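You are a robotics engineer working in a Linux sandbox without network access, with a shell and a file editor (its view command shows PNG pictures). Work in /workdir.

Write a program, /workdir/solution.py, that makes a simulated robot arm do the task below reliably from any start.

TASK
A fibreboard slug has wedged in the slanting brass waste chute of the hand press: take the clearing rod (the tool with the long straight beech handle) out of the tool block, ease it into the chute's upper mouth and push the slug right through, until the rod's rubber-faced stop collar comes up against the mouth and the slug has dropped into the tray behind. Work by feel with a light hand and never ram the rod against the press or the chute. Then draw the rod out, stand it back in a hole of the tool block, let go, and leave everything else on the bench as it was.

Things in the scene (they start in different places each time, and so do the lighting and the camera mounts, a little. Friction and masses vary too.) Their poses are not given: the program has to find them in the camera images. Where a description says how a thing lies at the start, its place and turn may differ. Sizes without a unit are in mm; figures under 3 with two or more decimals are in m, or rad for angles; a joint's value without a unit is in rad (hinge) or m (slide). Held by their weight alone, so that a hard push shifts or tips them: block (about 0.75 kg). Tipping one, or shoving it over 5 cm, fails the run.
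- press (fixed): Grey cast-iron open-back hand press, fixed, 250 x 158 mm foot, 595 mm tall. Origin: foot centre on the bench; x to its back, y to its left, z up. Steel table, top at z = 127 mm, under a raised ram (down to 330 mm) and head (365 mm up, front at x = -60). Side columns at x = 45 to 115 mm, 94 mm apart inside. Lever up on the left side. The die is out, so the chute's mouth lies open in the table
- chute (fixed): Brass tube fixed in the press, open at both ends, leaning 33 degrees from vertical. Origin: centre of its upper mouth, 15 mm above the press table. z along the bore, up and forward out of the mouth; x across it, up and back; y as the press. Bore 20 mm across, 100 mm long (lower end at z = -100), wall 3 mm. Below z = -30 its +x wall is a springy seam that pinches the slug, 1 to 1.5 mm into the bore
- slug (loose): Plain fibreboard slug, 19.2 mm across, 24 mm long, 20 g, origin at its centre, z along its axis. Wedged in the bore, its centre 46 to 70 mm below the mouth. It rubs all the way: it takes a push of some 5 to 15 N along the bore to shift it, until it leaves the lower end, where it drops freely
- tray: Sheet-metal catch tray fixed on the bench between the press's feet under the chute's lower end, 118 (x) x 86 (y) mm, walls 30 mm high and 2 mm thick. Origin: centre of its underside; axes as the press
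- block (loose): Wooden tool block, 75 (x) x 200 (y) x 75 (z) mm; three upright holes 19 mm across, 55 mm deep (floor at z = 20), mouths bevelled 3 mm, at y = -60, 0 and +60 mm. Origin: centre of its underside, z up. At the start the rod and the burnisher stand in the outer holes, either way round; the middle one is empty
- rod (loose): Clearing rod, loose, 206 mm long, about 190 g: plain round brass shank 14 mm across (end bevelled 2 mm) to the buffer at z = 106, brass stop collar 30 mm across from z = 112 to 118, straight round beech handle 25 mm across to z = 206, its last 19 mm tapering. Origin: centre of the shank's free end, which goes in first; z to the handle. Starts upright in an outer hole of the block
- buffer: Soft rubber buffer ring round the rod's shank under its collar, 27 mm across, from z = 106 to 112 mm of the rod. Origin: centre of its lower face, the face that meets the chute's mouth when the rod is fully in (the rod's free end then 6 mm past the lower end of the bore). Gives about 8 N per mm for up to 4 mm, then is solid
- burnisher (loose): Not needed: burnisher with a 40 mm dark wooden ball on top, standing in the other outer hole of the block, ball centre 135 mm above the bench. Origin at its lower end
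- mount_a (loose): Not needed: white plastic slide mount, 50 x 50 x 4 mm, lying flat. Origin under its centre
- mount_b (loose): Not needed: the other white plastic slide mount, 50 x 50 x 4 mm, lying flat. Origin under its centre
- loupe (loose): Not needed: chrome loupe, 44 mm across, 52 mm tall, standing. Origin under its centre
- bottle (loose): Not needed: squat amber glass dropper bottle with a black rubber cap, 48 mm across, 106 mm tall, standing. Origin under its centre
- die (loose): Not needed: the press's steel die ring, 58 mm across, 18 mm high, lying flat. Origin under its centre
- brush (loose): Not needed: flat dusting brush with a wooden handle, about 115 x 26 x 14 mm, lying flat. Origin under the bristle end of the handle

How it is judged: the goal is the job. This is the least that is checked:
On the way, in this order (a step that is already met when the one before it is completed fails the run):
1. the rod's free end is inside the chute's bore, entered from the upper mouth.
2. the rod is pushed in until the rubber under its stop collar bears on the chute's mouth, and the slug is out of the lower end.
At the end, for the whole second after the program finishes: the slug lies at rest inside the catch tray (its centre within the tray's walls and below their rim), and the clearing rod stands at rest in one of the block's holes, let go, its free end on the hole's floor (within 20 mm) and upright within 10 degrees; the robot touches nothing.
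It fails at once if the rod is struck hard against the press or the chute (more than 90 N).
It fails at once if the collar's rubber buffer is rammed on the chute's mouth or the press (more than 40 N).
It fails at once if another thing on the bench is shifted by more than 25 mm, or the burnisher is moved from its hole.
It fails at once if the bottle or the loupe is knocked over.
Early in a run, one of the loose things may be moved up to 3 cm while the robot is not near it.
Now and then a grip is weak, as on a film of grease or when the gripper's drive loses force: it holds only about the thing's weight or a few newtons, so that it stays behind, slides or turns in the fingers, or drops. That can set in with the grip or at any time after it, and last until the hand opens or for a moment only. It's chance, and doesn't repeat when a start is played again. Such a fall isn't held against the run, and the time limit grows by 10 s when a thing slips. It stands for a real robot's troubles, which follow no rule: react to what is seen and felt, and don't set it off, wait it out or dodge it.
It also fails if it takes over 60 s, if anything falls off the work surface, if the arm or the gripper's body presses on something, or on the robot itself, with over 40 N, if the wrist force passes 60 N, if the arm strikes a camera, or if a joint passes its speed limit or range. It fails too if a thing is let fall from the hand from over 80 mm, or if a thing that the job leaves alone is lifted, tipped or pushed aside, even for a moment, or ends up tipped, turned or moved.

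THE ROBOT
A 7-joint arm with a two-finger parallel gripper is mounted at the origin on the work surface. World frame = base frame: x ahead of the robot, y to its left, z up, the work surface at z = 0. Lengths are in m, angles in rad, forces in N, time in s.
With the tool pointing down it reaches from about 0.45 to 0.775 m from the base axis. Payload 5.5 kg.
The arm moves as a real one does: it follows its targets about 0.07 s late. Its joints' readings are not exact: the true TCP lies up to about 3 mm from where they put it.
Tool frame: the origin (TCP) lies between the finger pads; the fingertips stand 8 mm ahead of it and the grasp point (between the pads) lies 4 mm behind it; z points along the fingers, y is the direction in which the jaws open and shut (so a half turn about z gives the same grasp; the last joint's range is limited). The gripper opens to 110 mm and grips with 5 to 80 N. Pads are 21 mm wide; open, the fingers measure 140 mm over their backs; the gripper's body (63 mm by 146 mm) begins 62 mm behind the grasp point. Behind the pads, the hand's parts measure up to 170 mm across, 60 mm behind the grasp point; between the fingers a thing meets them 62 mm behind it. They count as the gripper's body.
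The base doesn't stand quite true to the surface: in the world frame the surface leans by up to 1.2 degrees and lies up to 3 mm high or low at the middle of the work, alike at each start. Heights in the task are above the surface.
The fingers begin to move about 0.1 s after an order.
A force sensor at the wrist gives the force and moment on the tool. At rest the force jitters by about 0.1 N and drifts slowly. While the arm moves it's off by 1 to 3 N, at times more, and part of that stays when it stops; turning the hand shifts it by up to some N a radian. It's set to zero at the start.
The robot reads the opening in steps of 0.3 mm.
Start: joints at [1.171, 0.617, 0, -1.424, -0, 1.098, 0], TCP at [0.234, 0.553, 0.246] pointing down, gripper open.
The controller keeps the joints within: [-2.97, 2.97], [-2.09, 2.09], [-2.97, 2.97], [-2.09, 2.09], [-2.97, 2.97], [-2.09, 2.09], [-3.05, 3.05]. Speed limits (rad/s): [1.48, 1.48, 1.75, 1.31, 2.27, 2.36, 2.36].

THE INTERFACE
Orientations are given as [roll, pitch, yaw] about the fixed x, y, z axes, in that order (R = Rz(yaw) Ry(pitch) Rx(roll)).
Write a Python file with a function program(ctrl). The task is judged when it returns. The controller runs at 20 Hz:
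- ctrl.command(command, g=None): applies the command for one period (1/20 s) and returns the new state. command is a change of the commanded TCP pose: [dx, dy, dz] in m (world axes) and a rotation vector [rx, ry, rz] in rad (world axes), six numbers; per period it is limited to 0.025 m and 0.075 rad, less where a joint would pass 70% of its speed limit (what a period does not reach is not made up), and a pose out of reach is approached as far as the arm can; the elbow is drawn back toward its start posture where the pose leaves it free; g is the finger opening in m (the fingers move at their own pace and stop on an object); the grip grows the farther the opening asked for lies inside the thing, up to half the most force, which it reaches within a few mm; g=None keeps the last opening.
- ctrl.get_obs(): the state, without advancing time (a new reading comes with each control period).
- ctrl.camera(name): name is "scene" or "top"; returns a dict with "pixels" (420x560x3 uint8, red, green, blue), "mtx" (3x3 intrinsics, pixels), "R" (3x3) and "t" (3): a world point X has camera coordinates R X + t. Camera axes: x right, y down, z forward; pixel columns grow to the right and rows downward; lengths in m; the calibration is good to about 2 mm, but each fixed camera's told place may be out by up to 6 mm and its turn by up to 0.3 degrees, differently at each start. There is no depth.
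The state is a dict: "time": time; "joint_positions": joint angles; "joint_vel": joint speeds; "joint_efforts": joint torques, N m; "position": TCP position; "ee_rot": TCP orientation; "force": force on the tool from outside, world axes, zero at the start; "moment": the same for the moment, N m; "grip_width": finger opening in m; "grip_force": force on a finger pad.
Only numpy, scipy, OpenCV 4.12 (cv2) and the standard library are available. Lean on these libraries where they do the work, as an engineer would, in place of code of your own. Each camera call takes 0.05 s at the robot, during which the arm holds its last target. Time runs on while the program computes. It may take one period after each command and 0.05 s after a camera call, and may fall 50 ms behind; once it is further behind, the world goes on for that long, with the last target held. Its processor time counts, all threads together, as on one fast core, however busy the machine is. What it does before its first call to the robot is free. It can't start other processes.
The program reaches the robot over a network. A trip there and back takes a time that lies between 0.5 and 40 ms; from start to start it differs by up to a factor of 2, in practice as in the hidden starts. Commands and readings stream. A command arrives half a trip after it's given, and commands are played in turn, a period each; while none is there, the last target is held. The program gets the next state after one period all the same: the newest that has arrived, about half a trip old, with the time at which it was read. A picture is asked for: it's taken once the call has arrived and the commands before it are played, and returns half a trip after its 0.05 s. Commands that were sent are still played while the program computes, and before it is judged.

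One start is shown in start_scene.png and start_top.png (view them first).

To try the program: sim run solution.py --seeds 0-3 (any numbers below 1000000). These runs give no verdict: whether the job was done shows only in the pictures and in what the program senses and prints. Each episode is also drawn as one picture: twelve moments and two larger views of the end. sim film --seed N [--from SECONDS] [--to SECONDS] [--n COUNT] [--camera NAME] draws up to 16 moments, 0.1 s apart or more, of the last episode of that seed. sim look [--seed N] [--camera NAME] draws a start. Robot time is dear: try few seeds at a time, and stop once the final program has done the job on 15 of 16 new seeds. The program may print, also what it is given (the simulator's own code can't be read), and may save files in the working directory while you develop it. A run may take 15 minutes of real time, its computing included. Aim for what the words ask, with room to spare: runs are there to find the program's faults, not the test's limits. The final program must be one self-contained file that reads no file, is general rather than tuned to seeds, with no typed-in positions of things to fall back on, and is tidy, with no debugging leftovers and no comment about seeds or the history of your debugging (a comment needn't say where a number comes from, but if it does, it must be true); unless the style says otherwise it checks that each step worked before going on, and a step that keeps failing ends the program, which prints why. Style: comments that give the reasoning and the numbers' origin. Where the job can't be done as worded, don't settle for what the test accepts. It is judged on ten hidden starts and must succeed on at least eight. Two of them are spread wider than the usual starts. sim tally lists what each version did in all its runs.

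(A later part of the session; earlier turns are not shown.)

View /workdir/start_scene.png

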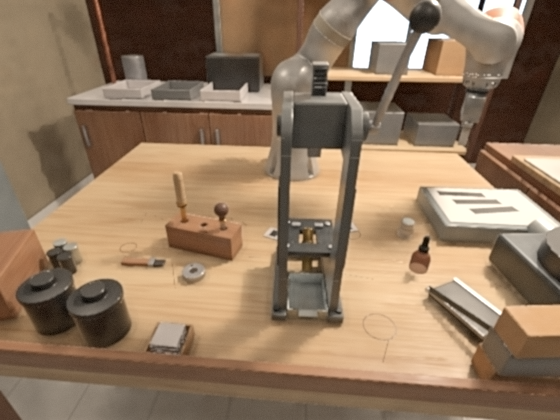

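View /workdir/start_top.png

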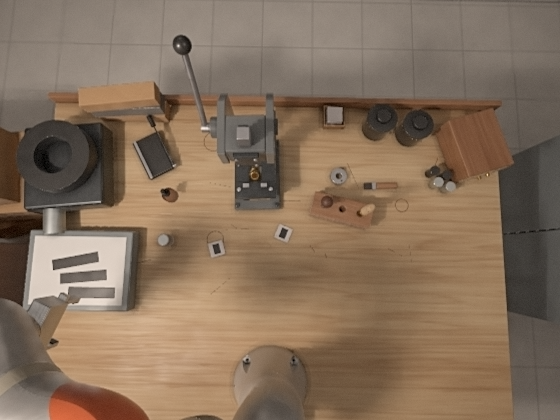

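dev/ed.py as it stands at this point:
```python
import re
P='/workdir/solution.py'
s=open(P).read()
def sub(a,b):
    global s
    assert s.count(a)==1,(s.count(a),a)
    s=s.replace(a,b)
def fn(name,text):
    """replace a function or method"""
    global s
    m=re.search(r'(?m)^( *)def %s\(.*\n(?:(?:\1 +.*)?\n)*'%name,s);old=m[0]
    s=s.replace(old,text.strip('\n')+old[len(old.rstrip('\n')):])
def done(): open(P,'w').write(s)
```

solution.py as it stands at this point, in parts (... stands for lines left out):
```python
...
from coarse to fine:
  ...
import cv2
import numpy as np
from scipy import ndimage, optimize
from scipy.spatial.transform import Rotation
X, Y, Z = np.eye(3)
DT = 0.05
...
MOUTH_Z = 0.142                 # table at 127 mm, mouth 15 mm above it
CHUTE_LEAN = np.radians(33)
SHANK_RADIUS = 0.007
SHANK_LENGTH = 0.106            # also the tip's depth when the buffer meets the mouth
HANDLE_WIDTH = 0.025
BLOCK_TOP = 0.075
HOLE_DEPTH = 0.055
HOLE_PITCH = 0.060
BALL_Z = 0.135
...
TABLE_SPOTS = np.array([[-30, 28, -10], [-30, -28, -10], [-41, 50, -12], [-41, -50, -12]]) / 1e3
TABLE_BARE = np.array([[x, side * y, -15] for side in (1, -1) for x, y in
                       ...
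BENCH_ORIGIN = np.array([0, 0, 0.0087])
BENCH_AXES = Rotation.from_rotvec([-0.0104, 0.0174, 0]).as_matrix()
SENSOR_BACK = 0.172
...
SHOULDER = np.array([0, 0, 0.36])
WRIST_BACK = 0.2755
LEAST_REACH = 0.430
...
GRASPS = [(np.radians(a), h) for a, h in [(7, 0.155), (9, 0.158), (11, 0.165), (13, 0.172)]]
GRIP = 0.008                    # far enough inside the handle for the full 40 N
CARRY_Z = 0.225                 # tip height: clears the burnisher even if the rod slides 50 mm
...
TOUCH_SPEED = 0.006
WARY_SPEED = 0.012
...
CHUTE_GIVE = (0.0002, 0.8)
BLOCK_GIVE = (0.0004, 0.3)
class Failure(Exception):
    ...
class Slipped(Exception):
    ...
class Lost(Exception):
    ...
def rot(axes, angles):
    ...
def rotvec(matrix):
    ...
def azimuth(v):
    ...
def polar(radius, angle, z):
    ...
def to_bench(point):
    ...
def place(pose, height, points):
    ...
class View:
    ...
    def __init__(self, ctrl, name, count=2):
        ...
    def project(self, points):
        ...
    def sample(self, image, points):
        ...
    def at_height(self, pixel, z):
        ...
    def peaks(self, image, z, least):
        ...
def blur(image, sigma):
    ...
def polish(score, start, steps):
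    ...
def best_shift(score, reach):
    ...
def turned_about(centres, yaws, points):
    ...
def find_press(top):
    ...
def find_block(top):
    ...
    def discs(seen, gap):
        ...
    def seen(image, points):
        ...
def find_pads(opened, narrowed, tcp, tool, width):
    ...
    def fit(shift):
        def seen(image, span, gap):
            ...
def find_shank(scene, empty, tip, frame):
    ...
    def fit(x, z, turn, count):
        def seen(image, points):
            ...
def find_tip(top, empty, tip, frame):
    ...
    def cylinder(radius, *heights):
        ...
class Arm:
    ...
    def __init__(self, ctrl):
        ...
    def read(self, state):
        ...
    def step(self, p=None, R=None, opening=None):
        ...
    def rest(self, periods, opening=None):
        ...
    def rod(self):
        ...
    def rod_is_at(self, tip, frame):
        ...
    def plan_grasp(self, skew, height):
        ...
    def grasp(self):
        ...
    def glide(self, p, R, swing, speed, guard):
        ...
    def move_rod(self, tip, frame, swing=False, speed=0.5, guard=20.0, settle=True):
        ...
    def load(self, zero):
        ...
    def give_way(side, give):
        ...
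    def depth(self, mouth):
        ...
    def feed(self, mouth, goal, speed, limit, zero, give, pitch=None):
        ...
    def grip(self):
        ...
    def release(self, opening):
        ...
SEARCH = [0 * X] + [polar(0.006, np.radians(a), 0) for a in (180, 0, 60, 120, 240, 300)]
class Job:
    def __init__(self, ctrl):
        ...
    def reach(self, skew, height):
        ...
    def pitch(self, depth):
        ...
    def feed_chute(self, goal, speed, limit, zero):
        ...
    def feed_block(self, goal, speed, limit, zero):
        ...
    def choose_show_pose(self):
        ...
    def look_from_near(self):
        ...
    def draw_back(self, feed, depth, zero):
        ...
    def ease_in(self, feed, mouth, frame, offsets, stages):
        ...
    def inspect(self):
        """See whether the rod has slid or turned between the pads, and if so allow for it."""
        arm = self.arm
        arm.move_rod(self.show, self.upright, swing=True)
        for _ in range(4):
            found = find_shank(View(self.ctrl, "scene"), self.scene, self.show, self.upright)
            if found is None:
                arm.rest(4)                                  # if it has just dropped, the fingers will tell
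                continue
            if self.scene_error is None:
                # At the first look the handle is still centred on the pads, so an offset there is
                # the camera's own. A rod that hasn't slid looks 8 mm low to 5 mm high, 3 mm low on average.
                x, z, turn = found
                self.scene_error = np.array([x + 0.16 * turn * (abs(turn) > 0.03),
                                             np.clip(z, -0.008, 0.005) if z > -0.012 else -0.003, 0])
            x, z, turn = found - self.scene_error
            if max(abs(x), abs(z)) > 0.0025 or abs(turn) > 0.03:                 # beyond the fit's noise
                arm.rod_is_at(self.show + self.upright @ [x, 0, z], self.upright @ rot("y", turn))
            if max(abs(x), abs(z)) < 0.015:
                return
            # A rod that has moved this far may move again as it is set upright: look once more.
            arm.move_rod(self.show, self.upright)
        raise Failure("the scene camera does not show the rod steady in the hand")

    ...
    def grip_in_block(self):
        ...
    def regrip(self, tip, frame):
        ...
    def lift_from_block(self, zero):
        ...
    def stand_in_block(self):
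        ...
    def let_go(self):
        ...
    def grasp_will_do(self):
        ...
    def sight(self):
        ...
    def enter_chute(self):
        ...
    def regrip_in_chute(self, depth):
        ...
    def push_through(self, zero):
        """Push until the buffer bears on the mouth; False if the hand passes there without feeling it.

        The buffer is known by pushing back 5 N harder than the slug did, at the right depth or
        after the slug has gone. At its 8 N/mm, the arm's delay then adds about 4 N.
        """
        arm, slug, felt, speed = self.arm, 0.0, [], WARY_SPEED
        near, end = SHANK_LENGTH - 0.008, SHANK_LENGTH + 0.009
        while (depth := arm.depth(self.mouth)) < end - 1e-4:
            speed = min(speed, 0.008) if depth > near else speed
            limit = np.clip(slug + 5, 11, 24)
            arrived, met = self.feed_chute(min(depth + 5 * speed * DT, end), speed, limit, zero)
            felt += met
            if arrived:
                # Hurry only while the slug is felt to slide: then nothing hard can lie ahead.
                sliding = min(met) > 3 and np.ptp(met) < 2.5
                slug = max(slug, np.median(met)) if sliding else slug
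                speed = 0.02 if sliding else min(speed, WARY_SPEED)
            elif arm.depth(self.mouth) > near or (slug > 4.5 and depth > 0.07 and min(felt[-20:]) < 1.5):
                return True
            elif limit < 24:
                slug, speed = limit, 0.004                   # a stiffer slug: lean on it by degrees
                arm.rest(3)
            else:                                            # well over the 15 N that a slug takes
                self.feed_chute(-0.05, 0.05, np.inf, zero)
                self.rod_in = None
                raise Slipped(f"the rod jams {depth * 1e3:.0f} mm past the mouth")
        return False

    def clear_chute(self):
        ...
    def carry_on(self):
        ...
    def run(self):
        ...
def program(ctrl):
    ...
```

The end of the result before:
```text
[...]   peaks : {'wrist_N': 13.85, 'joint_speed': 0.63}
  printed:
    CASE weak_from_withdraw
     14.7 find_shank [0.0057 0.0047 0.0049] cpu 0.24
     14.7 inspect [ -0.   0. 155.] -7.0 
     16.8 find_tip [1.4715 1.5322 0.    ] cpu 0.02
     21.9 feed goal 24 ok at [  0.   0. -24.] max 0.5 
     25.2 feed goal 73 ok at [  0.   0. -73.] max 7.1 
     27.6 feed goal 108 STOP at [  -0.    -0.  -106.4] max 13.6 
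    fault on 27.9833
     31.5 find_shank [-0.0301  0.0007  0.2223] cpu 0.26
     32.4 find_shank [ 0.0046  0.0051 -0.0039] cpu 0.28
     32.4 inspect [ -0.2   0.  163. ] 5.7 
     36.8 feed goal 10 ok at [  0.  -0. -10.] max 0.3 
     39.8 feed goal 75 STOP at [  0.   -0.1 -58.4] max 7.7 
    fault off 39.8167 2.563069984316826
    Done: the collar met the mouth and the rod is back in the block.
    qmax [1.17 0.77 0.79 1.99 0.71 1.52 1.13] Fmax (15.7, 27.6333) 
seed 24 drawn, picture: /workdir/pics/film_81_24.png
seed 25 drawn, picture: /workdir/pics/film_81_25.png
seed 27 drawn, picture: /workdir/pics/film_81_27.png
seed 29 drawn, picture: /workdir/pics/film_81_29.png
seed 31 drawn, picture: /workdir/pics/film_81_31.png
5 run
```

```bash
cd /workdir/dev; python3 - <<'E'
from ed import *
sub("        arm.move_rod(self.show, self.upright, swing=True)\n","        arm.move_rod(self.show, self.upright, swing=abs(azimuth(arm.p) - azimuth(self.press)) < 0.35)\n")
sub("min(felt[-20:]) < 1.5):\n                return True","min(felt[-20:]) < 1.5):\n                arm.rest(3)\n                if arm.load(zero)[0] > 5:                    # squeezed rubber goes on pushing back\n                    return True")
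done()
E
python3 kin.py | grep -o "inspect [0-9/]*" | tr '\n' ' '; cat ../solution.py; awk 'length>120' ../solution.py
```

View /workdir/pics/film_81_31.png

```text
inspect 51/427 inspect 78/435 inspect 42/508 inspect 57/428 inspect 78/430 inspect 13/429 inspect 74/428 inspect 47/539 inspect 76/435 inspect 72/435 inspect 62/428 inspect 76/429 inspect 43/429 inspect 73/494 inspect 35/442 inspect 76/429 """Clear the hand press's waste chute with the clearing rod, then put the rod back.

The cameras can be out by about 10 mm and the shank has 3 mm of play in the bore, so the job goes
from coarse to fine:
  1. the top camera finds the press and the tool block, and is calibrated on the fingers;
  2. the scene camera checks how the rod sits in the fingers, on the way out and on the way back;
  3. the top camera sights the rod's end against the press table, which cancels what error is left;
  4. the wrist sensor guides the rod into the mouth, down the bore and back into the block.
If the rod slips, it is stood in the nearest hole (chute or block) and gripped afresh.

Units are m, rad, N and s. Poses are in the bench frame: the base frame, levelled to the bench.
A rod pose is its free end (the "tip") and a rotation with z to the handle and y along the jaws.
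"""
import cv2
import numpy as np
from scipy import ndimage, optimize
from scipy.spatial.transform import Rotation

X, Y, Z = np.eye(3)
DT = 0.05

# Sizes from the task description.
MOUTH_Z = 0.142                 # table at 127 mm, mouth 15 mm above it
CHUTE_LEAN = np.radians(33)
SHANK_RADIUS = 0.007
SHANK_LENGTH = 0.106            # also the tip's depth when the buffer meets the mouth
HANDLE_WIDTH = 0.025
BLOCK_TOP = 0.075
HOLE_DEPTH = 0.055
HOLE_PITCH = 0.060
BALL_Z = 0.135

# The two clamps and two screw heads on the front of the press table, and bare steel around them:
# press axes, from the mouth, read off rectified pictures of the top camera.
TABLE_SPOTS = np.array([[-30, 28, -10], [-30, -28, -10], [-41, 50, -12], [-41, -50, -12]]) / 1e3
TABLE_BARE = np.array([[x, side * y, -15] for side in (1, -1) for x, y in
                       [(-30, 3), (-50, 3), (-52, 25), (-58, 45), (-12, 45), (-24, 52)]]) / 1e3

# The base stands on the bench alike at every start. Touching the bench at six places gave the
# plane z = 8.7 mm - 0.0174 x - 0.0104 y, and put the wrist sensor 172 mm behind the TCP.
BENCH_ORIGIN = np.array([0, 0, 0.0087])
BENCH_AXES = Rotation.from_rotvec([-0.0104, 0.0174, 0]).as_matrix()
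SENSOR_BACK = 0.172

# Fitted to the arm's joint and TCP readings. With its 0.42 and 0.40 m links, the elbow's limit
# keeps the wrist at least 0.412 m from the shoulder.
SHOULDER = np.array([0, 0, 0.36])
WRIST_BACK = 0.2755
LEAST_REACH = 0.430

# Grasps as (skew, height of the TCP on the rod). Standing the hand steeper than the chute keeps
# the wrist off its singularity and the elbow off its limit. More skew brings the wrist toward the
# press's head, so it goes with a higher hold, still short of the taper at 187 mm.
GRASPS = [(np.radians(a), h) for a, h in [(7, 0.155), (9, 0.158), (11, 0.165), (13, 0.172)]]
GRIP = 0.008                    # far enough inside the handle for the full 40 N
CARRY_Z = 0.225                 # tip height: clears the burnisher even if the rod slides 50 mm

# Endwise against metal, arm and grip measure about 50 N/mm, so speed sets the force of a touch:
# about 20 N at the first speed, used where a touch is likely, and twice that at the second.
TOUCH_SPEED = 0.006
WARY_SPEED = 0.012
# Sideways they are softer, 1 to 3 N/mm. The hand yields by (m per N each period, beyond so many N).
# In the chute it ignores the 0.7 N of the rod lying on the wall. The block slides at about 2 N.
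CHUTE_GIVE = (0.0002, 0.8)
BLOCK_GIVE = (0.0004, 0.3)


class Failure(Exception):
    """A step cannot be completed."""


class Slipped(Exception):
    """The rod is still held, but not as it was gripped."""


class Lost(Exception):
    """The rod is no longer between the fingers."""


def rot(axes, angles):
    return Rotation.from_euler(axes, angles).as_matrix()


def rotvec(matrix):
    return Rotation.from_matrix(matrix).as_rotvec()


def azimuth(v):
    return np.arctan2(v[1], v[0])


def polar(radius, angle, z):
    return np.array([radius * np.cos(angle), radius * np.sin(angle), z])


def to_bench(point):
    return BENCH_AXES.T @ (point - BENCH_ORIGIN)


def place(pose, height, points):
    """Points of a thing that stands at pose = (x, y, yaw), its origin at the given height."""
    return points @ rot("z", pose[2]).T + [pose[0], pose[1], height]


# ---------------------------------------------------------------- vision

class View:
    """The mean of a few pictures from one camera, with its geometry in the bench frame."""

    def __init__(self, ctrl, name, count=2):
        shots = [ctrl.camera(name) for _ in range(count)]
        self.K, R, t = (np.array(shots[0][key], float) for key in ("mtx", "R", "t"))
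        self.R, self.t = R @ BENCH_AXES, R @ BENCH_ORIGIN + t
        self.eye = -self.R.T @ self.t
        self.rgb = np.mean([shot["pixels"] for shot in shots], axis=0, dtype=np.float32)
        # Differences of logarithms don't depend on brightness; the offset calms dark pixels' noise.
        self.red, self.green, self.blue = cv2.split(np.log(self.rgb + 12))

    def project(self, points):
        p = (points @ self.R.T + self.t) @ self.K.T
        return p[..., :2] / p[..., 2:]

    def sample(self, image, points):
        uv = self.project(points)
        return ndimage.map_coordinates(image, [uv[..., 1], uv[..., 0]], order=1, mode="nearest")

    def at_height(self, pixel, z):
        ray = self.R.T @ np.linalg.solve(self.K, [*pixel, 1])
        return self.eye + ray * (z - self.eye[2]) / ray[2]

    def peaks(self, image, z, least):
        """The image's local maxima above `least`, as points at height z over the work area."""
        grid = np.stack(np.meshgrid(np.arange(0.2, 0.8, 0.003), np.arange(-0.65, 0.65, 0.003), z), -1)
        values = self.sample(image, grid)
        return grid[(values == ndimage.maximum_filter(values, 5)) & (values > least)]


def blur(image, sigma):
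    return cv2.GaussianBlur(image, (0, 0), sigma)


def polish(score, start, steps):
    """The local maximum of a score near `start`; `steps` gives each parameter's scale."""
    n = len(steps)
    best = optimize.minimize(
        lambda u: -score(start + u * steps), np.zeros(n), method="Nelder-Mead",
        options=dict(initial_simplex=np.eye(n + 1, n, -1), xatol=0.03, fatol=np.inf, maxfev=200))
    return start + best.x * steps


def best_shift(score, reach):
    """The (x, y) within `reach` that scores best."""
    shifts = np.mgrid[-reach:reach:0.001, -reach:reach:0.001].reshape(2, -1).T
    return polish(score, shifts[score(shifts).argmax()], [0.001, 0.001])


def turned_about(centres, yaws, points):
    """A model's points for every centre and every yaw: shape (centres, yaws, points, 3)."""
    return centres[:, None, None] + np.einsum("aij,nj->ani", rot("z", yaws[:, None]), points.reshape(-1, 3))


def find_press(top):
    """(x, y, yaw) of the chute's mouth.

    The head can hide the mouth itself, so this looks for the four bright spots on grey steel in
    front of it. They span 100 mm, which also gives the yaw.
    """
    spot = blur(top.blue, 1.3) - blur(top.blue, 3.0)        # the spots are 4 to 6 pixels across
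    colour = np.abs(blur(top.red - top.blue, 1.5))          # steel is under 0.15, wood about 0.5
    centres = top.peaks(spot * (colour < 0.3), MOUTH_Z + TABLE_SPOTS[0, 2], 0.03)
    yaws = np.arange(-1.2, 1.2, 0.03)                       # the open front must face the robot
    spots, bare = (turned_about(centres, yaws, m - TABLE_SPOTS[0]) for m in (TABLE_SPOTS, TABLE_BARE))
    bright = top.sample(spot, spots)
    score = (bright.min(-1) + bright.mean(-1) - top.sample(spot, bare).max(-1)
             - 2 * np.maximum(top.sample(colour, bare) - 0.15, 0).mean(-1))
    if score.max(initial=0) < 0.15:                         # the press scores about 0.5, clutter 0.1
        raise Failure("the top camera does not show the press table")
    i, j = np.unravel_index(score.argmax(), score.shape)
    mouth = centres[i] - rot("z", yaws[j]) @ TABLE_SPOTS[0]
    return polish(lambda pose: top.sample(spot, place(pose, MOUTH_Z, TABLE_SPOTS)).sum(),
                  np.r_[mouth[:2], yaws[j]], [0.002, 0.002, 0.02])


def find_block(top):
    """(x, y, yaw) of the tool block, turned so that the burnisher is on its +y side.

    Its edges are lost among shadows, so it is found by two dark discs 60 mm apart, the burnisher's
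    ball and the empty middle hole, on wood that is redder than the bench.
    """
    light = blur(top.red, 0.6)
    redness = blur(1.3 * top.red - 2 * top.green + 0.7 * top.blue, 1.0)
    ball = np.array([0, HOLE_PITCH, BALL_Z - BLOCK_TOP])
    circle = np.array([polar(1, a, 0) for a in np.arange(20) * np.pi / 10])
    flanks = np.array([[side, y, 0] for side in (1, -1) for y in np.linspace(-0.08, 0.08, 5)])

    def discs(seen, gap):
        """For the ball and for the hole, how much of the way round it is darker inside: -1 to 1."""
        return [np.tanh((seen(light, centre + (radius + gap) * circle)
                         - seen(light, centre + (radius - gap) * circle)) / contrast).mean(-1)
                for centre, radius, contrast in [(ball, 0.020, 0.3), (0, 0.0105, 0.5)]]

    centres = top.peaks(blur(top.red, 4.0) - blur(top.red, 1.7), BLOCK_TOP, 0.08)
    yaws = np.arange(-np.pi, np.pi, 0.06)

    def seen(image, points):
        return top.sample(image, turned_about(centres, yaws, points))

    redder = seen(redness, flanks * [0.028, 1, 1]) - seen(redness, flanks * [0.06, 1, 1])
    score = np.minimum(*discs(seen, 0.005)) + 0.5 * np.tanh(redder / 0.1).mean(-1)
    if score.max(initial=0) < 0.75:                         # the block scores 1 or so, clutter 0.6
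        raise Failure("the top camera does not show the tool block")
    i, j = np.unravel_index(score.argmax(), score.shape)
    return polish(lambda pose: sum(discs(lambda image, p: top.sample(image, place(pose, BLOCK_TOP, p)), 0.0025)),
                  np.r_[centres[i, :2], yaws[j]], [0.0015, 0.0015, 0.03])


def find_pads(opened, narrowed, tcp, tool, width):
    """How far (x, y) the top camera puts the open fingers from where the arm has them.

    They are gone from their places in the `narrowed` view. Their black pads are seen edge-on, as
    two dark dashes.
    """
    present = np.tanh(np.linalg.norm(blur(opened.rgb - narrowed.rgb, 0.5), axis=2) / 40)
    dark = blur(np.clip(narrowed.red - opened.red, 0, 0.7), 0.5)
    ray = (tcp - opened.eye) / np.linalg.norm(tcp - opened.eye)
    along = np.cross(tool[:, 1], ray)
    along *= np.sign(along @ tool[:, 2])
    half = np.abs(along @ tool) @ [0.0105, 0, 0.012]        # a pad is 21 x 24 mm, centred on the grasp point
    dash, end = np.linspace(-0.9, 0.9, 12) * half, np.array([0.001, 0.002, 0.003])

    def fit(shift):
        def seen(image, span, gap):
            line = tcp - 0.004 * tool[:, 2] + np.outer(span, along)
            points = np.vstack([line + side * (width / 2 + gap) * tool[:, 1] for side in (1, -1)])
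            return opened.sample(image, (shift @ [X, Y])[..., None, :] + points).mean(-1)
        return (seen(dark, dash, 0.001) - seen(dark, dash, -0.002)                       # the pads' faces
                + seen(dark, half - end, 0.001) - seen(dark, half + end, 0.001)          # their two ends
                + seen(dark, end - half, 0.001) - seen(dark, -end - half, 0.001)
                + seen(present, half - end, 0.006) - seen(present, half + end, 0.006))   # the fingertips

    shift = best_shift(fit, 0.02)
    if fit(shift) < 0.5:
        raise Failure("the top camera does not show the fingers")
    return shift @ [X, Y]


def find_shank(scene, empty, tip, frame):
    """How far the held rod is from the pose (tip, frame), whose xz plane faces the scene camera.

    Returns (x of the tip, z of the tip, turn about y), or None if no rod is seen. The shank is a
    ridge that has turned yellower since the `empty` view. That colour is blurred, so any other
    change along the outline counts too, and so does the black buffer ring.
    """
    change = blur(scene.rgb - empty.rgb, 0.5)
    present = (np.tanh(np.maximum(change[..., 1] - change[..., 2], 0) / 20)
               + 0.5 * np.tanh(np.linalg.norm(change, axis=2) / 40))
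    light = blur(scene.red, 0.6)
    toward = np.sign((scene.eye - tip) @ frame[:, 1])
    ring = np.array([polar(0.0135, toward * np.pi / 2 + a, 0.109) for a in (-0.3, 0, 0.3)])

    def fit(x, z, turn, count):
        def seen(image, points):
            u, v, w = points.T
            u, w = x + u * np.cos(turn) + w * np.sin(turn), z - u * np.sin(turn) + w * np.cos(turn)
            return scene.sample(image, tip + np.stack(np.broadcast_arrays(u, v, w), -1) @ frame.T).mean(-1)

        edge = np.array([[side * (SHANK_RADIUS if w < SHANK_LENGTH else HANDLE_WIDTH / 2), 0, w]
                         for side in (1, -1) for w in np.linspace(0.004, 0.135, count)])
        out = np.sign(edge) * X
        sides = seen(present, edge - 0.003 * out) - seen(present, edge + 0.005 * out)
        end = seen(present, 0.004 * Z[None]) - seen(present, -0.006 * Z[None])
        dark = np.minimum(seen(light, ring + 0.010 * Z), seen(light, ring - 0.008 * Z)) - seen(light, ring)
        return sides + 0.3 * end + 0.1 * np.tanh(dark / 0.4)

    # Coarse: every way the rod can hang from the pads, about 160 mm above the expected tip.
    across, length, turn = np.mgrid[-0.018:0.019:0.004, 0.132:0.212:0.005, -0.6:0.61:0.025].reshape(3, -1, 1)
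    poses = np.array([across - length * np.sin(turn), 0.16 - length * np.cos(turn), turn])
    pose = polish(lambda p: fit(*p, 40), poses[:, fit(*poses, 6).argmax(), 0], [0.0015, 0.002, 0.015])
    return pose if fit(*pose, 40) > 0.25 else None


def find_tip(top, empty, tip, frame):
    """How far (x, y) the top camera puts the rod's tip from `tip`; None if it isn't near there.

    The shank's last 40 mm are matched by their colour, which the grey table in `empty` lacks.
    Their brightness is no guide, as the brass mirrors what is around it.
    """
    zoom, half, roam = 4, 16, 8                             # 8 pixels are about 23 mm here
    pixel = top.project(tip)
    circle = np.array([polar(1, a, 0) for a in np.linspace(0, 2 * np.pi, 24)]) @ frame.T

    def cylinder(radius, *heights):
        ends = top.project(np.vstack([tip + radius * circle + z * frame[:, 2] for z in heights]))
        hull = cv2.convexHull(np.round((ends - pixel + half) * zoom).astype(np.int32))
        return cv2.fillConvexPoly(np.zeros((2 * half * zoom + 1,) * 2, np.float32), hull, 1)

    change = top.rgb - empty.rgb
    brass = cv2.warpAffine(np.tanh((change[..., 0] - change[..., 2]) / 40),
                           np.c_[zoom * np.eye(2), (half + roam - pixel) * zoom],
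                           (2 * (half + roam) * zoom + 1,) * 2, flags=cv2.INTER_CUBIC)
    model, mask = blur(cylinder(SHANK_RADIUS, 0.002, SHANK_LENGTH), 1.5 * zoom), cylinder(0.016, 0, 0.04)
< truncated lines 302-528 >
...from_near(self):
        """Stop beside the block, calibrate the top camera on the fingers, and find the block again.

        The block may have been moved since the start, while the robot was far from it.
        """
        arm, (skew, height) = self.arm, self.grasp
        arm.plan_grasp(skew, height)
        arm.step(opening=0.11)
        # Leaning 50 degrees from the line of sight, the hand's body doesn't hide the fingers.
        tcp = polar(0.40, azimuth(self.block) + self.side * 0.3, 0.30)
        ray = tcp - self.top.eye
        lean = np.radians(50) - np.arctan2(np.hypot(*ray[:2]), -ray[2])
        frame = rot("z", azimuth(ray)) @ rot("y", lean - skew)
        arm.move_rod(tcp - height * frame[:, 2], frame, swing=True)
        opened, width = View(self.ctrl, "top"), arm.width
        arm.rest(6, 0.06)
        self.top = View(self.ctrl, "top")
        self.top_error = find_pads(opened, self.top, arm.p, arm.R, width)
        self.block = find_block(self.top)
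        self.hole = place(self.block, BLOCK_TOP, -HOLE_PITCH * Y) - self.top_error

    def draw_back(self, feed, depth, zero):
        if not feed(depth, 0.09, 15, zero)[0]:
            raise Failure("the rod sticks on its way out")

    def ease_in(self, feed, mouth, frame, offsets, stages):
        """Feel the tip into a hole by `stages` of (depth, speed), trying each of the `offsets`.

        Returns the sensor's reading with the rod hanging free, or None if no try went in.
        """
        arm, standoff = self.arm, 0.010                      # the rod may have slid this far unseen
        for offset in offsets:
            arm.move_rod(mouth + frame @ (offset + standoff * Z), frame, speed=0.2, guard=12)
            zero = arm.rest(3)
            # 3 N is more than the tip's bevel takes, and is reached on the rim even by a weak grip.
            if all(feed(goal, speed, 3, zero)[0] for goal, speed in stages if goal > -standoff):
                return zero
            standoff = max(0.002 - arm.depth(mouth), 0.004)
            arm.rest(2)
            feed(-standoff, 0.04, np.inf, zero)
        self.draw_back(feed, -0.05, zero)
        return None

    def inspect(self):
        """See whether the rod has slid or turned between the pads, and if so allow for it."""
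        arm = self.arm
        arm.move_rod(self.show, self.upright, swing=abs(azimuth(arm.p) - azimuth(self.press)) < 0.35)
        for _ in range(4):
            found = find_shank(View(self.ctrl, "scene"), self.scene, self.show, self.upright)
            if found is None:
                arm.rest(4)                                  # if it has just dropped, the fingers will tell
                continue
            if self.scene_error is None:
                # At the first look the handle is still centred on the pads, so an offset there is
                # the camera's own. A rod that hasn't slid looks 8 mm low to 5 mm high, 3 mm low on average.
                x, z, turn = found
                self.scene_error = np.array([x + 0.16 * turn * (abs(turn) > 0.03),
                                             np.clip(z, -0.008, 0.005) if z > -0.012 else -0.003, 0])
            x, z, turn = found - self.scene_error
            if max(abs(x), abs(z)) > 0.0025 or abs(turn) > 0.03:                 # beyond the fit's noise
                arm.rod_is_at(self.show + self.upright @ [x, 0, z], self.upright @ rot("y", turn))
            if max(abs(x), abs(z)) < 0.015:
                return
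            # A rod that has moved this far may move again as it is set upright: look once more.
            arm.move_rod(self.show, self.upright)
        raise Failure("the scene camera does not show the rod steady in the hand")

    # ---- at the block

    def grip_in_block(self):
        """Come down on the standing rod and grip it; returns the sensor's reading with the hand empty."""
        arm = self.arm
        for retry in (False, True):
            if retry:
                print("The fingers found no rod in the block: looking again.")
                self.look_from_near()
            arm.plan_grasp(*self.grasp)
            floor = self.hole - HOLE_DEPTH * Z
            arm.step(opening=0.06)
            arm.move_rod(floor + 0.075 * Z, self.upright)    # fingertips 15 mm or more over the handle
            arm.move_rod(floor, self.upright, speed=0.12, guard=10)
            zero = arm.grip()
            if arm.holding:
                return zero
            self.let_go()
        raise Failure("the rod is not in its hole")

    def regrip(self, tip, frame):
        """Let go of the rod where a hole holds it, its tip at about `tip`, and grip it as planned."""
        arm = self.arm
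        arm.release(0.046)
        arm.plan_grasp(*self.grasp)
        arm.move_rod(tip, frame, speed=0.1, guard=10)
        zero = arm.grip()
        if not arm.holding:
            raise Failure(f"the fingers find no rod in the {self.rod_in}")
        return zero

    def lift_from_block(self, zero):
        arm = self.arm
        for last in (False, False, True):
            self.hole = np.r_[arm.rod()[0][:2], BLOCK_TOP]   # the hand centred itself as it gripped
            self.draw_back(self.feed_block, HOLE_DEPTH - 0.012, zero)
            if last or not arm.weak:
                break
            print("The grip has gone weak: setting the rod down to grip it afresh.")
            self.feed_block(HOLE_DEPTH, WARY_SPEED, 2, zero)
            zero = self.regrip(self.hole - HOLE_DEPTH * Z, self.upright)
        self.draw_back(self.feed_block, 0, zero)
        arm.move_rod(np.r_[arm.rod()[0][:2], BALL_Z + 0.06], self.upright, speed=0.22, settle=False)
        self.rod_in = None

    def stand_in_block(self):
        """Carry the rod to its hole and lower it until it is felt to stand on the floor."""
        arm, above = self.arm, np.r_[self.hole[:2], BALL_Z + 0.045]              # 25 mm over the burnisher
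        # After three misses the rod has more likely slipped, so look again before searching on.
        for offsets in (SEARCH[:3], SEARCH):
            self.inspect()
            arm.move_rod(above, self.upright, settle=False)
            self.rod_in = "block"
            zero = self.ease_in(self.feed_block, self.hole, self.upright, offsets, [(0.010, WARY_SPEED)])
            if zero is not None:
                break
            arm.move_rod(above, self.upright, speed=0.22, settle=False)
            self.rod_in = None
        else:
            raise Failure("the rod does not find the hole in the block")
        if (self.feed_block(HOLE_DEPTH - 0.009, 0.03, 5, zero)[0]
                and self.feed_block(HOLE_DEPTH + 0.02, 0.008, 2.5, zero)[0]):
            raise Failure("the rod does not meet the floor of the hole")
        arm.step(arm.p + 0.0002 * Z)                         # take the load off the floor again
        self.hole = np.r_[arm.rod()[0][:2], BLOCK_TOP]

    def let_go(self):
        self.arm.release(0.07)
        self.arm.move_rod(self.arm.rod()[0] + 0.09 * Z, self.upright, speed=0.25)

    # ---- at the press

    def grasp_will_do(self):
        """The handle must lie inside the pads' edges, the wrist clear the head, and the elbow follow."""
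        skew, height, across = self.arm.grasp()
        return (abs(across) < 0.008 and self.grasp[1] - 0.006 < height < 0.182
                and np.radians(-2) < skew < self.grasp[0] + np.radians(2)
                and self.reach(skew, height) > min(LEAST_REACH - 0.02, self.reach(*self.grasp) - 0.01))

    def sight(self):
        """Hold the tip over bare table and look: its offset in the picture is the mouth's too."""
        arm, (across, _, axis) = self.arm, self.chute.T
        table = place(self.press, MOUTH_Z, np.array([-0.042, 0, -0.015]))
        # With the tip 85 mm above the mouth, the wrist is high enough to be drawn in this far.
        tip = self.top.at_height(self.top.project(table), MOUTH_Z + 0.085)
        ray = tip - self.top.eye
        for _ in range(3):
            frame = self.chute @ rot("y", self.pitch(0))
            arm.move_rod(tip - self.top_error, frame, swing=True)
            offset = find_tip(View(self.ctrl, "top"), self.top, tip, frame)
            if offset is None:
                break
            # Carry the offset along the line of sight into the mouth's plane. The tip's colour fades
            # toward its end: feeling for the bore's walls showed it 3.5 mm further on than it looks.
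            offset += 0.0035 * across - ray * (offset @ axis) / (ray @ axis)
            droop = offset @ across
            if droop > -0.006:
                self.mouth = place(self.press, MOUTH_Z, 0 * Z) - self.top_error - offset
                return frame
            # That is more than the calibrated camera is out by: the rod has turned about the pads.
            arm.rod_is_at(arm.rod()[0] + droop * across, frame @ rot("y", -droop / arm.grasp()[1]))
            if not self.grasp_will_do():
                break
        raise Slipped("the rod has turned in the fingers")

    def enter_chute(self):
        """Ease the tip into the mouth; returns the sensor's reading with the rod hanging free."""
        # Beside the tube, the tip would meet the table before it is 24 mm past the mouth.
        stages = [(-0.005, WARY_SPEED), (0.004, TOUCH_SPEED), (0.024, WARY_SPEED)]
        # A miss most likely means that the rod has just slipped, so look again before searching.
        for offsets in (SEARCH[:1], SEARCH):
            frame = self.sight()
            zero = self.ease_in(self.feed_chute, self.mouth, frame, offsets, stages)
            if zero is not None:
                self.rod_in = "chute"
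                return zero
        raise Slipped("the rod does not find the mouth")

    def regrip_in_chute(self, depth):
        """Grip the rod afresh where it lies in the chute, its tip at about `depth`."""
        arm, frame = self.arm, self.chute @ rot("y", self.pitch(depth))
        zero = self.regrip(self.mouth - frame @ [0.003, 0, depth], frame)        # it lies on the lower wall
        # That reading is of the empty hand: add the rod's 1.9 N, acting about 80 mm from its tip.
        weight = -1.9 * Z
        lever = arm.rod()[0] + 0.08 * frame[:, 2] - (arm.p - SENSOR_BACK * arm.R[:, 2])
        return zero + [weight, np.cross(lever, weight)]

    def push_through(self, zero):
        """Push until the buffer bears on the mouth; False if the hand passes there without feeling it.

        The buffer is known by pushing back 5 N harder than the slug did, at the right depth or
        after the slug has gone. At its 8 N/mm, the arm's delay then adds about 4 N.
        """
        arm, slug, felt, speed = self.arm, 0.0, [], WARY_SPEED
        near, end = SHANK_LENGTH - 0.008, SHANK_LENGTH + 0.009
        while (depth := arm.depth(self.mouth)) < end - 1e-4:
            speed = min(speed, 0.008) if depth > near else speed
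            limit = np.clip(slug + 5, 11, 24)
            arrived, met = self.feed_chute(min(depth + 5 * speed * DT, end), speed, limit, zero)
            felt += met
            if arrived:
                # Hurry only while the slug is felt to slide: then nothing hard can lie ahead.
                sliding = min(met) > 3 and np.ptp(met) < 2.5
                slug = max(slug, np.median(met)) if sliding else slug
                speed = 0.02 if sliding else min(speed, WARY_SPEED)
            elif arm.depth(self.mouth) > near or (slug > 4.5 and depth > 0.07 and min(felt[-20:]) < 1.5):
                arm.rest(3)
                if arm.load(zero)[0] > 5:                    # squeezed rubber goes on pushing back
                    return True
            elif limit < 24:
                slug, speed = limit, 0.004                   # a stiffer slug: lean on it by degrees
                arm.rest(3)
            else:                                            # well over the 15 N that a slug takes
                self.feed_chute(-0.05, 0.05, np.inf, zero)
                self.rod_in = None
                raise Slipped(f"the rod jams {depth * 1e3:.0f} mm past the mouth")
        return False

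    def clear_chute(self):
        """Enter the chute (or take the rod up again in it), push the slug out, and withdraw."""
        if self.arm.holding:
            zero = self.enter_chute()
        else:
            # Left behind, the rod has slid down onto its collar, or onto the slug 34 to 58 mm in.
            zero = self.regrip_in_chute(SHANK_LENGTH if self.cleared else 0.052)
        for last in (False, False, True):
            self.cleared = self.cleared or self.push_through(zero)
            if last or (self.cleared and not self.arm.weak):
                break
            print("The grip has given way: gripping the rod afresh in the chute.")
            zero = self.regrip_in_chute(SHANK_LENGTH - 0.004)
        self.draw_back(self.feed_chute, -0.05, zero)         # clear of the mouth even if the rod has slid
        self.rod_in = None
        if not self.cleared:
            raise Slipped("the collar does not come up against the mouth")

    # ---- the whole job

    def carry_on(self):
        """Do the rest of the job from wherever the rod is now."""
        if self.arm.holding and not self.cleared:
            self.stand_in_block()
            self.lift_from_block(self.regrip(self.hole - HOLE_DEPTH * Z, self.upright))
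        elif self.rod_in == "block":
            zero = self.grip_in_block()
            if self.cleared:                                 # it dropped home; the grip has shown it there
                return self.let_go()
            self.lift_from_block(zero)
        if self.rod_in is None and not self.cleared:
            self.inspect()
            if not self.grasp_will_do():
                raise Slipped("the rod sits badly in the fingers")
        if self.rod_in == "chute" or not self.cleared:
            self.clear_chute()
        self.stand_in_block()
        self.let_go()

    def run(self):
        # Draw in and up first, so as to pass well in front of the press's head.
        via = azimuth(self.arm.p) - 0.35
        tip = polar(0.36 - WRIST_BACK * np.sin(self.grasp[0]), via, 0.19)
        self.arm.plan_grasp(*self.grasp)
        self.arm.move_rod(tip, rot("z", via - 0.2), swing=True, settle=False)
        self.look_from_near()
        for _ in range(5):
            try:
                return self.carry_on()
            except Slipped as why:
                print(f"Trying again: {why}.")
            except Lost:
                if self.rod_in is None:
                    raise Failure("the rod has dropped out of the fingers on the way") from None
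                print(f"The rod has left the fingers at the {self.rod_in}: gripping it again.")
        raise Failure("the rod keeps slipping")


def program(ctrl):
    try:
        Job(ctrl).run()
        print("Done: the collar met the mouth and the rod is back in the block.")
    except Failure as why:
        print(f"Stopped: {why}.")
```

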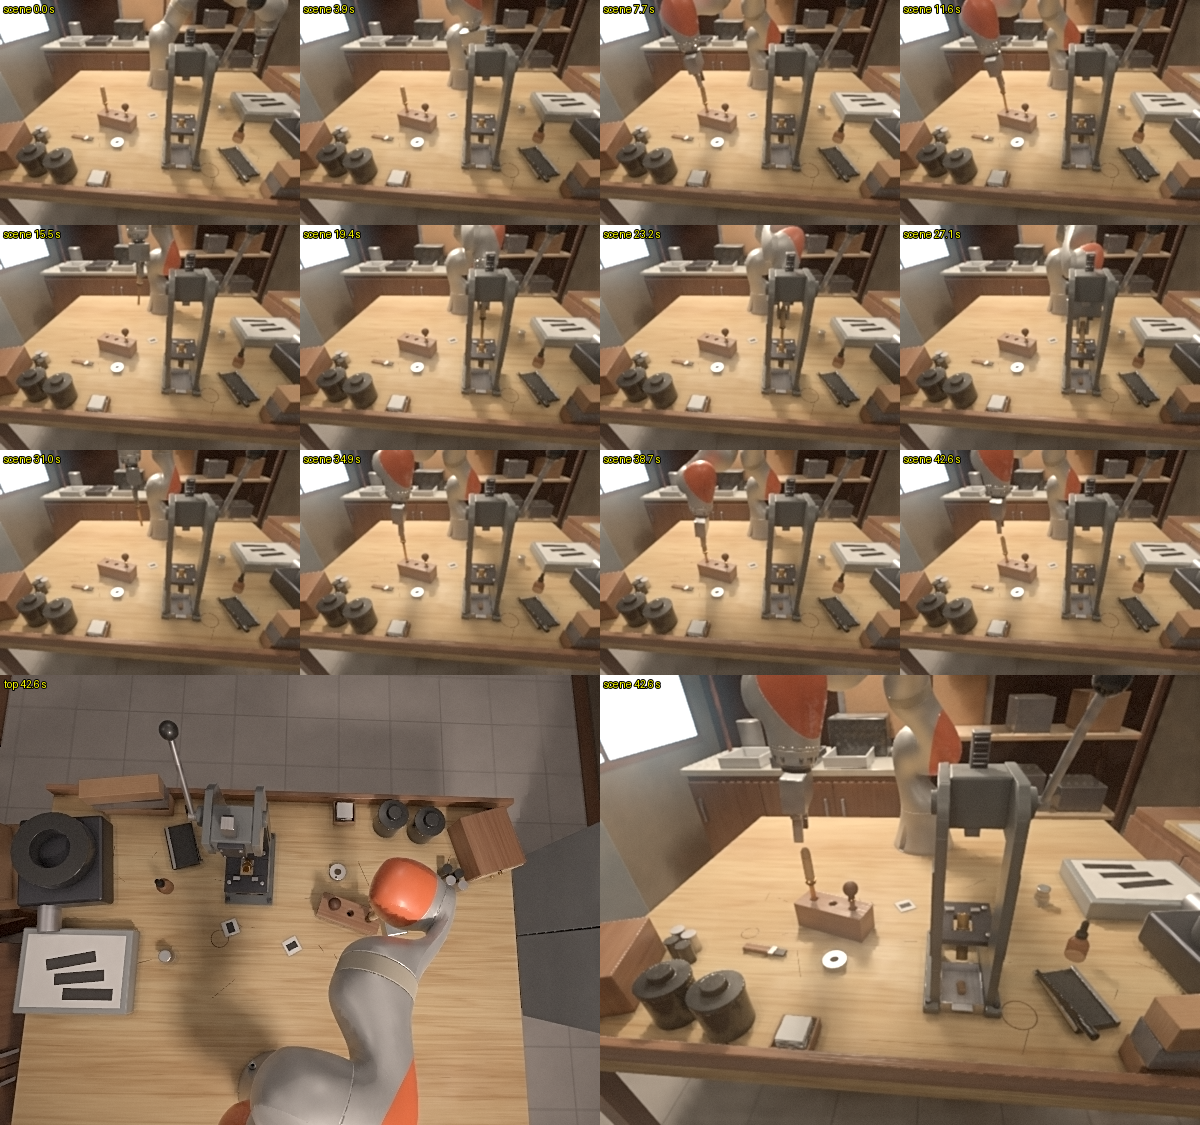

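```bash
cd /workdir/dev; python3 - <<'E'
from ed import *
import ed
i=ed.s.index("            elif arm.depth(self.mouth) > near");j=ed.s.index("        return False\n\n    def clear_chute")
ed.s=ed.s[:i]+'''                continue
            arm.rest(3)
            slug_gone = slug > 4.5 and depth > 0.07 and min(felt[-20:]) < 1.5
            if (arm.depth(self.mouth) > near or slug_gone) and arm.load(zero)[0] > 5:
                return True                                  # squeezed rubber goes on pushing back
            if limit >= 24:                                  # well over the 15 N that a slug takes
                self.feed_chute(-0.05, 0.05, np.inf, zero)
                self.rod_in = None
                raise Slipped(f"the rod jams {depth * 1e3:.0f} mm past the mouth")
            slug, speed = limit, 0.004                       # a stiffer slug: lean on it by degrees
'''+ed.s[j:]
sub("name, count=2):","name):");sub("for _ in range(count)]","for _ in range(2)]");sub("The mean of a few pictures","The mean of two pictures")
sub("still short of the taper at 187 mm","until the pads reach the handle's taper")
sub("keeps the wrist at least 0.412 m from the shoulder.","keeps the wrist at least 0.412 m from the shoulder; LEAST_REACH adds room for searching.")
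sub("If the rod slips, it is stood in the nearest hole (chute or block) and gripped afresh.","A small slip is measured and allowed for. After a larger one, the rod is left in a hole (chute or\nblock) and gripped afresh. A rod that falls onto the bench is not picked up: the program stops.")
done()
E
sed -n 300,530p ../solution.py; cd ..; sim run solution.py --seeds 100-107
```

```text
                           np.c_[zoom * np.eye(2), (half + roam - pixel) * zoom],
                           (2 * (half + roam) * zoom + 1,) * 2, flags=cv2.INTER_CUBIC)
    model, mask = blur(cylinder(SHANK_RADIUS, 0.002, SHANK_LENGTH), 1.5 * zoom), cylinder(0.016, 0, 0.04)
    match = np.nan_to_num(cv2.matchTemplate(brass, model, cv2.TM_CCOEFF_NORMED, mask=mask))
    _, quality, _, (u, v) = cv2.minMaxLoc(match)
    strength = np.average(brass[v:v + len(model), u:u + len(model)], weights=model * mask)
    shift = np.array([u, v]) / zoom - roam
    if quality < 0.8 or strength < 0.15 or np.abs(shift).max() >= roam:
        return None
    return top.at_height(pixel + shift, tip[2]) - tip


# ---------------------------------------------------------------- motion

class Arm:
    """Keeps the commanded pose, the latest readings, and how the rod sits in the hand."""

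    def __init__(self, ctrl):
        self.ctrl = ctrl
        self.read(ctrl.get_obs())
        self.p, self.R = self.true_p, self.true_R
        self.holding = False
        self.rod_p, self.rod_R = np.zeros(3), np.eye(3)     # the rod's pose in the tool frame

    def read(self, state):
        self.width = state["grip_width"]
        self.weak = state["grip_force"] < 36                # a sound grip reads 40 N
        self.true_p = to_bench(state["position"])
        self.true_R = BENCH_AXES.T @ rot("xyz", state["ee_rot"])
        self.wrench = np.array([state["force"], state["moment"]]) @ BENCH_AXES

    def step(self, p=None, R=None, opening=None):
        p, R = self.p if p is None else p, self.R if R is None else R
        change = np.r_[BENCH_AXES @ (p - self.p), BENCH_AXES @ rotvec(R @ self.R.T)]
        self.p, self.R = p, R
        self.read(self.ctrl.command(change, opening))
        if self.holding and self.width < GRIP + 0.003:
            self.holding = False
            raise Lost

    def rest(self, periods, opening=None):
        """Hold still; returns the mean of the last three force and moment readings."""
        readings = []
        for _ in range(periods):
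            self.step(opening=opening)
            readings.append(self.wrench)
        return np.mean(readings[-3:], axis=0)

    def rod(self):
        return self.p + self.R @ self.rod_p, self.R @ self.rod_R

    def rod_is_at(self, tip, frame):
        self.rod_p, self.rod_R = self.R.T @ (tip - self.p), self.R.T @ frame

    def plan_grasp(self, skew, height):
        self.rod_R = rot("y", np.pi + skew).T
        self.rod_p = -height * self.rod_R[:, 2]

    def grasp(self):
        """(skew, height of the TCP on the rod, its offset across the pads), as the rod sits now."""
        across, _, height = -self.rod_R.T @ self.rod_p
        return -rotvec(self.rod_R @ rot("y", np.pi))[1], height, across

    def glide(self, p, R, swing, speed, guard):
        """One smooth move. A swing takes the wrist round the base, clear of the press."""
        p0, R0, force0 = self.p, self.R, self.wrench[0]
        turn = rotvec(R @ R0.T)
        w0, w1 = (np.array([np.hypot(*w[:2]), azimuth(w), w[2]])
                  for w in (p0 - WRIST_BACK * R0[:, 2], p - WRIST_BACK * R[:, 2]))
        # The rates stay under the 70% of the joints' limits at which the controller cuts in.
        distance = np.linalg.norm(p - p0)
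        cruise = max(distance / speed, np.linalg.norm(turn) / 1.1, abs(w1[1] - w0[1]) / 0.85,
                     np.hypot((1 + swing) * (w1[0] - w0[0]), w1[2] - w0[2]) / 0.28, DT)
        ramp = max(min(0.5, np.sqrt(0.5 * cruise)), 2 * DT)
        pace = np.convolve(np.ones(int(np.ceil(cruise / DT))), np.hanning(round(ramp / DT) + 2)[1:-1])
        for u in np.cumsum(pace) / pace.sum():
            Ru = Rotation.from_rotvec(u * turn).as_matrix() @ R0
            late = u ** 2 if w1[0] > w0[0] else 1 - (1 - u) ** 2      # draw in early, reach out late
            wrist = polar(*(w0 + [late, u, u] * (w1 - w0)))
            self.step(wrist + WRIST_BACK * Ru[:, 2] if swing else p0 + u * (p - p0), Ru)
            if np.linalg.norm(self.wrench[0] - force0) > guard:
                self.step(self.true_p, self.true_R)
                raise Failure("the hand met something on its way")

    def move_rod(self, tip, frame, swing=False, speed=0.5, guard=20.0, settle=True):
        """Move through free space so that the rod (held or to be gripped) has the given pose."""
        R = frame @ self.rod_R.T
        p = tip - R @ self.rod_p
        for _ in range(3):
            self.glide(p, R, swing, speed, guard)
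            if not settle:
                return
            self.rest(4)
            if np.linalg.norm(self.true_p - p) < 0.0007 and np.linalg.norm(rotvec(self.true_R @ R.T)) < 0.004:
                return
            # The controller drops what it could not do in a period: go on from where the arm is.
            self.p, self.R = self.true_p, self.true_R
        raise Failure(f"the arm cannot reach {np.round(p, 3)}")

    def load(self, zero):
        """(force along the rod toward the hand, force across it as a vector), from `zero`.

        The side force comes from the moment, which is far steadier than the force reading:
        0.01 N m of noise over the 0.3 m from the sensor to the shank is 0.03 N.
        """
        force, moment = self.wrench - zero
        tip, frame = self.rod()
        axis, arm = frame[:, 2], self.p - SENSOR_BACK * self.R[:, 2] - tip
        lever = arm @ axis
        moment = moment + np.cross(arm - lever * axis, force)
        return force @ axis, np.cross(axis, moment) / lever

    @staticmethod
    def give_way(side, give):
        """One period's step of yielding to a side force, at most 0.6 mm."""
        size, (gain, slack) = np.linalg.norm(side), give
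        return side / max(size, slack) * np.clip(gain * (size - slack), 0, 0.0006)

    def depth(self, mouth):
        """How far the commanded tip is past `mouth`, along the rod."""
        tip, frame = self.rod()
        return (mouth - tip) @ frame[:, 2]

    def feed(self, mouth, goal, speed, limit, zero, give, pitch=None):
        """Slide the rod along itself to the depth `goal`, giving way sideways.

        If `pitch` (depth -> angle) is given, the rod also pivots about the mouth by its changes.
        Stops early once the resistance passes `limit`. Returns (arrived, the resistances met).
        """
        sense = np.sign(goal - self.depth(mouth))
        met, rate = [], 0.0
        while True:
            (_, jaws, axis), depth = self.rod()[1].T, self.depth(mouth)
            push, side = self.load(zero)
            met.append(sense * push)
            if met[-1] > limit or np.linalg.norm(side) > 12:
                # The target runs 0.1 s ahead of the arm: take that back before the force builds.
                self.step(self.p + ((self.true_p - self.p) @ axis) * axis)
                return False, met
            left = sense * (goal - depth)
            if left < 1e-5:
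                return True, met
            # A side force slows the feed, so that the yielding can keep up. Starts and stops are soft.
            rate = min(speed / max(1, np.linalg.norm(side) / 1.5), rate + 0.02, 0.02 + np.sqrt(left))
            advance = sense * min(rate * DT, left)
            turn = Rotation.from_rotvec(jaws * (pitch(depth + advance) - pitch(depth) if pitch else 0)).as_matrix()
            self.step(mouth + turn @ (self.p - advance * axis - mouth) + self.give_way(side, give), turn @ self.R)

    def grip(self):
        """Close on the handle of a rod that stands in a hole, letting the hand centre on it.

        Returns the sensor's reading from before, with the hand empty.
        """
        zero = self.rest(3)
        # Each finger closes 0.5 mm a period, slower than the hand can yield.
        for opening in np.arange(0.040, HANDLE_WIDTH - 0.002, -0.001):
            self.step(self.p + self.give_way(self.load(zero)[1], BLOCK_GIVE), opening=opening)
        for _ in range(6):
            self.step(self.p + self.give_way(self.load(zero)[1], CHUTE_GIVE), opening=GRIP)
        self.holding = abs(self.width - HANDLE_WIDTH) < 0.004
        return zero

    def release(self, opening):
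        """Ease the grip off first, so that the rod isn't flicked over."""
        self.holding = False
        for gap in (-0.002, -0.001, 0, 0.001, 0.002, 0.004):
            self.step(opening=HANDLE_WIDTH + gap)
        self.rest(4, opening)


# ---------------------------------------------------------------- the job

# Tries at a hole, in the rod's xy plane. Play and bevel take up about 5 mm, so a ring at 6 mm leaves
# no gaps. The pads leave x the less certain, so it comes first.
SEARCH = [0 * X] + [polar(0.006, np.radians(a), 0) for a in (180, 0, 60, 120, 240, 300)]


class Job:
    def __init__(self, ctrl):
        self.ctrl, self.arm = ctrl, Arm(ctrl)
        self.top, self.scene = View(ctrl, "top"), View(ctrl, "scene")
        self.press, self.block = find_press(self.top), find_block(self.top)
        self.mouth = place(self.press, MOUTH_Z, 0 * Z)
        self.chute = rot("z", self.press[2]) @ rot("y", -CHUTE_LEAN)
        self.grasp = next((grasp for grasp in GRASPS if self.reach(*grasp) > LEAST_REACH), GRASPS[-1])
        self.side = np.sign(azimuth(self.block) - azimuth(self.press))
        self.show, self.upright = self.choose_show_pose()
        self.hole = None                                     # centre of the rod's hole's mouth
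        self.top_error = self.scene_error = None             # how far each camera is out
        self.rod_in = "block"                                # the hole the rod is in or over, if any
        self.cleared = False

    def reach(self, skew, height):
        """How near the wrist comes to the shoulder over a straight stroke with this grasp."""
        tcp = self.mouth + np.outer(height + np.linspace(-SHANK_LENGTH, 0.05, 12), self.chute[:, 2])
        wrist = tcp + WRIST_BACK * (self.chute @ rot("y", skew))[:, 2]
        return np.linalg.norm(wrist - to_bench(SHOULDER), axis=1).min()

    def pitch(self, depth):
        """How much steeper than the bore to hold the rod, where the elbow needs it.

        The wrist is 0.4 m from the mouth, so each degree gains 7 mm. The bore's play allows 4 degrees
        near the mouth; this tapers to none at full depth, where the reach is easiest.
        """
        need = (LEAST_REACH - self.reach(*self.arm.grasp()[:2])) / 0.4
        return np.clip(need, 0, np.radians(4)) * np.clip((SHANK_LENGTH - depth) / 0.08, 0, 1)

    def feed_chute(self, goal, speed, limit, zero):
        return self.arm.feed(self.mouth, goal, speed, limit, zero, CHUTE_GIVE, self.pitch)

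    def feed_block(self, goal, speed, limit, zero):
        return self.arm.feed(self.hole, goal, speed, limit, zero, BLOCK_GIVE)

    def choose_show_pose(self):
        """An upright rod pose near the block that the press doesn't hide from the scene camera.

        The jaws point at that camera, so it sees any turn of the rod between the pads, and the
        skewed hand leans away from the press.
        """
        box = np.array([[x, y, z] for x in (-0.04, 0.16) for y in (-0.08, 0.14) for z in (0.25, 0.52)])
        hidden = self.scene.project(place(self.press, 0, box))[:, 0]
        tips = np.array([polar(radius, azimuth(self.press) + self.side * turn, CARRY_Z)
                         for radius in np.arange(0.37, 0.63, 0.02) for turn in np.arange(0.5, 1.3, 0.05)])
        columns = self.scene.project(tips)[:, 0]
        margin = np.maximum(hidden.min() - columns, columns - hidden.max())      # in pixels
        nearest = polar(0.37, azimuth(self.block), CARRY_Z)
        tip = tips[(0.05 * np.minimum(margin, 15) - np.linalg.norm(tips - nearest, axis=1)).argmax()]
        return tip, rot("z", azimuth(self.scene.eye - tip) + self.side * np.pi / 2)

    def look_from_near(self):
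        """Stop beside the block, calibrate the top camera on the fingers, and find the block again.
seed 100: ran (40.82 s, 0.17 s of it while the program computed)
  peaks (forces smoothed over 0.04 s; joint_speed as a share of its limit): {'wrist_N': 20.06, 'joint_speed': 0.7}
  printed:
    Done: the collar met the mouth and the rod is back in the block.
seed 101: ran (39.31 s, 0.15 s of it while the program computed)
  peaks (forces smoothed over 0.04 s; joint_speed as a share of its limit): {'wrist_N': 14.7, 'joint_speed': 0.65}
  printed:
    Done: the collar met the mouth and the rod is back in the block.
seed 102: ran (40.53 s, 0.2 s of it while the program computed)
  peaks (forces smoothed over 0.04 s; joint_speed as a share of its limit): {'wrist_N': 16.17, 'joint_speed': 0.58}
  printed:
    Done: the collar met the mouth and the rod is back in the block.
seed 103: ran (39.88 s, 0.17 s of it while the program computed)
  peaks (forces smoothed over 0.04 s; joint_speed as a share of its limit): {'wrist_N': 16.14, 'joint_speed': 0.55}
  printed:
    Done: the collar met the mouth and the rod is back in the block.
seed 104: ran (40.9 s, 0.21 s of it while the program computed)
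  peaks (forces smoothed over 0.04 s; joint_speed as a share of its limit): {'wrist_N': 11.99, 'joint_speed': 0.69}
  printed:
    Done: the collar met the mouth and the rod is back in the block.
seed 105: ran (40.33 s, 0.22 s of it while the program computed)
  peaks (forces smoothed over 0.04 s; joint_speed as a share of its limit): {'wrist_N': 13.01, 'joint_speed': 0.61}
  printed:
    Done: the collar met the mouth and the rod is back in the block.
seed 106: ran (40.96 s, 0.15 s of it while the program computed)
  peaks (forces smoothed over 0.04 s; joint_speed as a share of its limit): {'wrist_N': 15.8, 'joint_speed': 0.7}
  printed:
    Done: the collar met the mouth and the rod is back in the block.
seed 107: ran (40.05 s, 0.23 s of it while the program computed)
  peaks (forces smoothed over 0.04 s; joint_speed as a share of its limit): {'wrist_N': 11.25, 'joint_speed': 0.61}
  printed:
    Done: the collar met the mouth and the rod is back in the block.
seed 100 drawn, picture: /workdir/pics/film_89_100.png
seed 101 drawn, picture: /workdir/pics/film_89_101.png
seed 102 drawn, picture: /workdir/pics/film_89_102.png
seed 103 drawn, picture: /workdir/pics/film_89_103.png
seed 104 drawn, picture: /workdir/pics/film_89_104.png
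seed 105 drawn, picture: /workdir/pics/film_89_105.png
seed 106 drawn, picture: /workdir/pics/film_89_106.png
seed 107 drawn, picture: /workdir/pics/film_89_107.png
8 run
```

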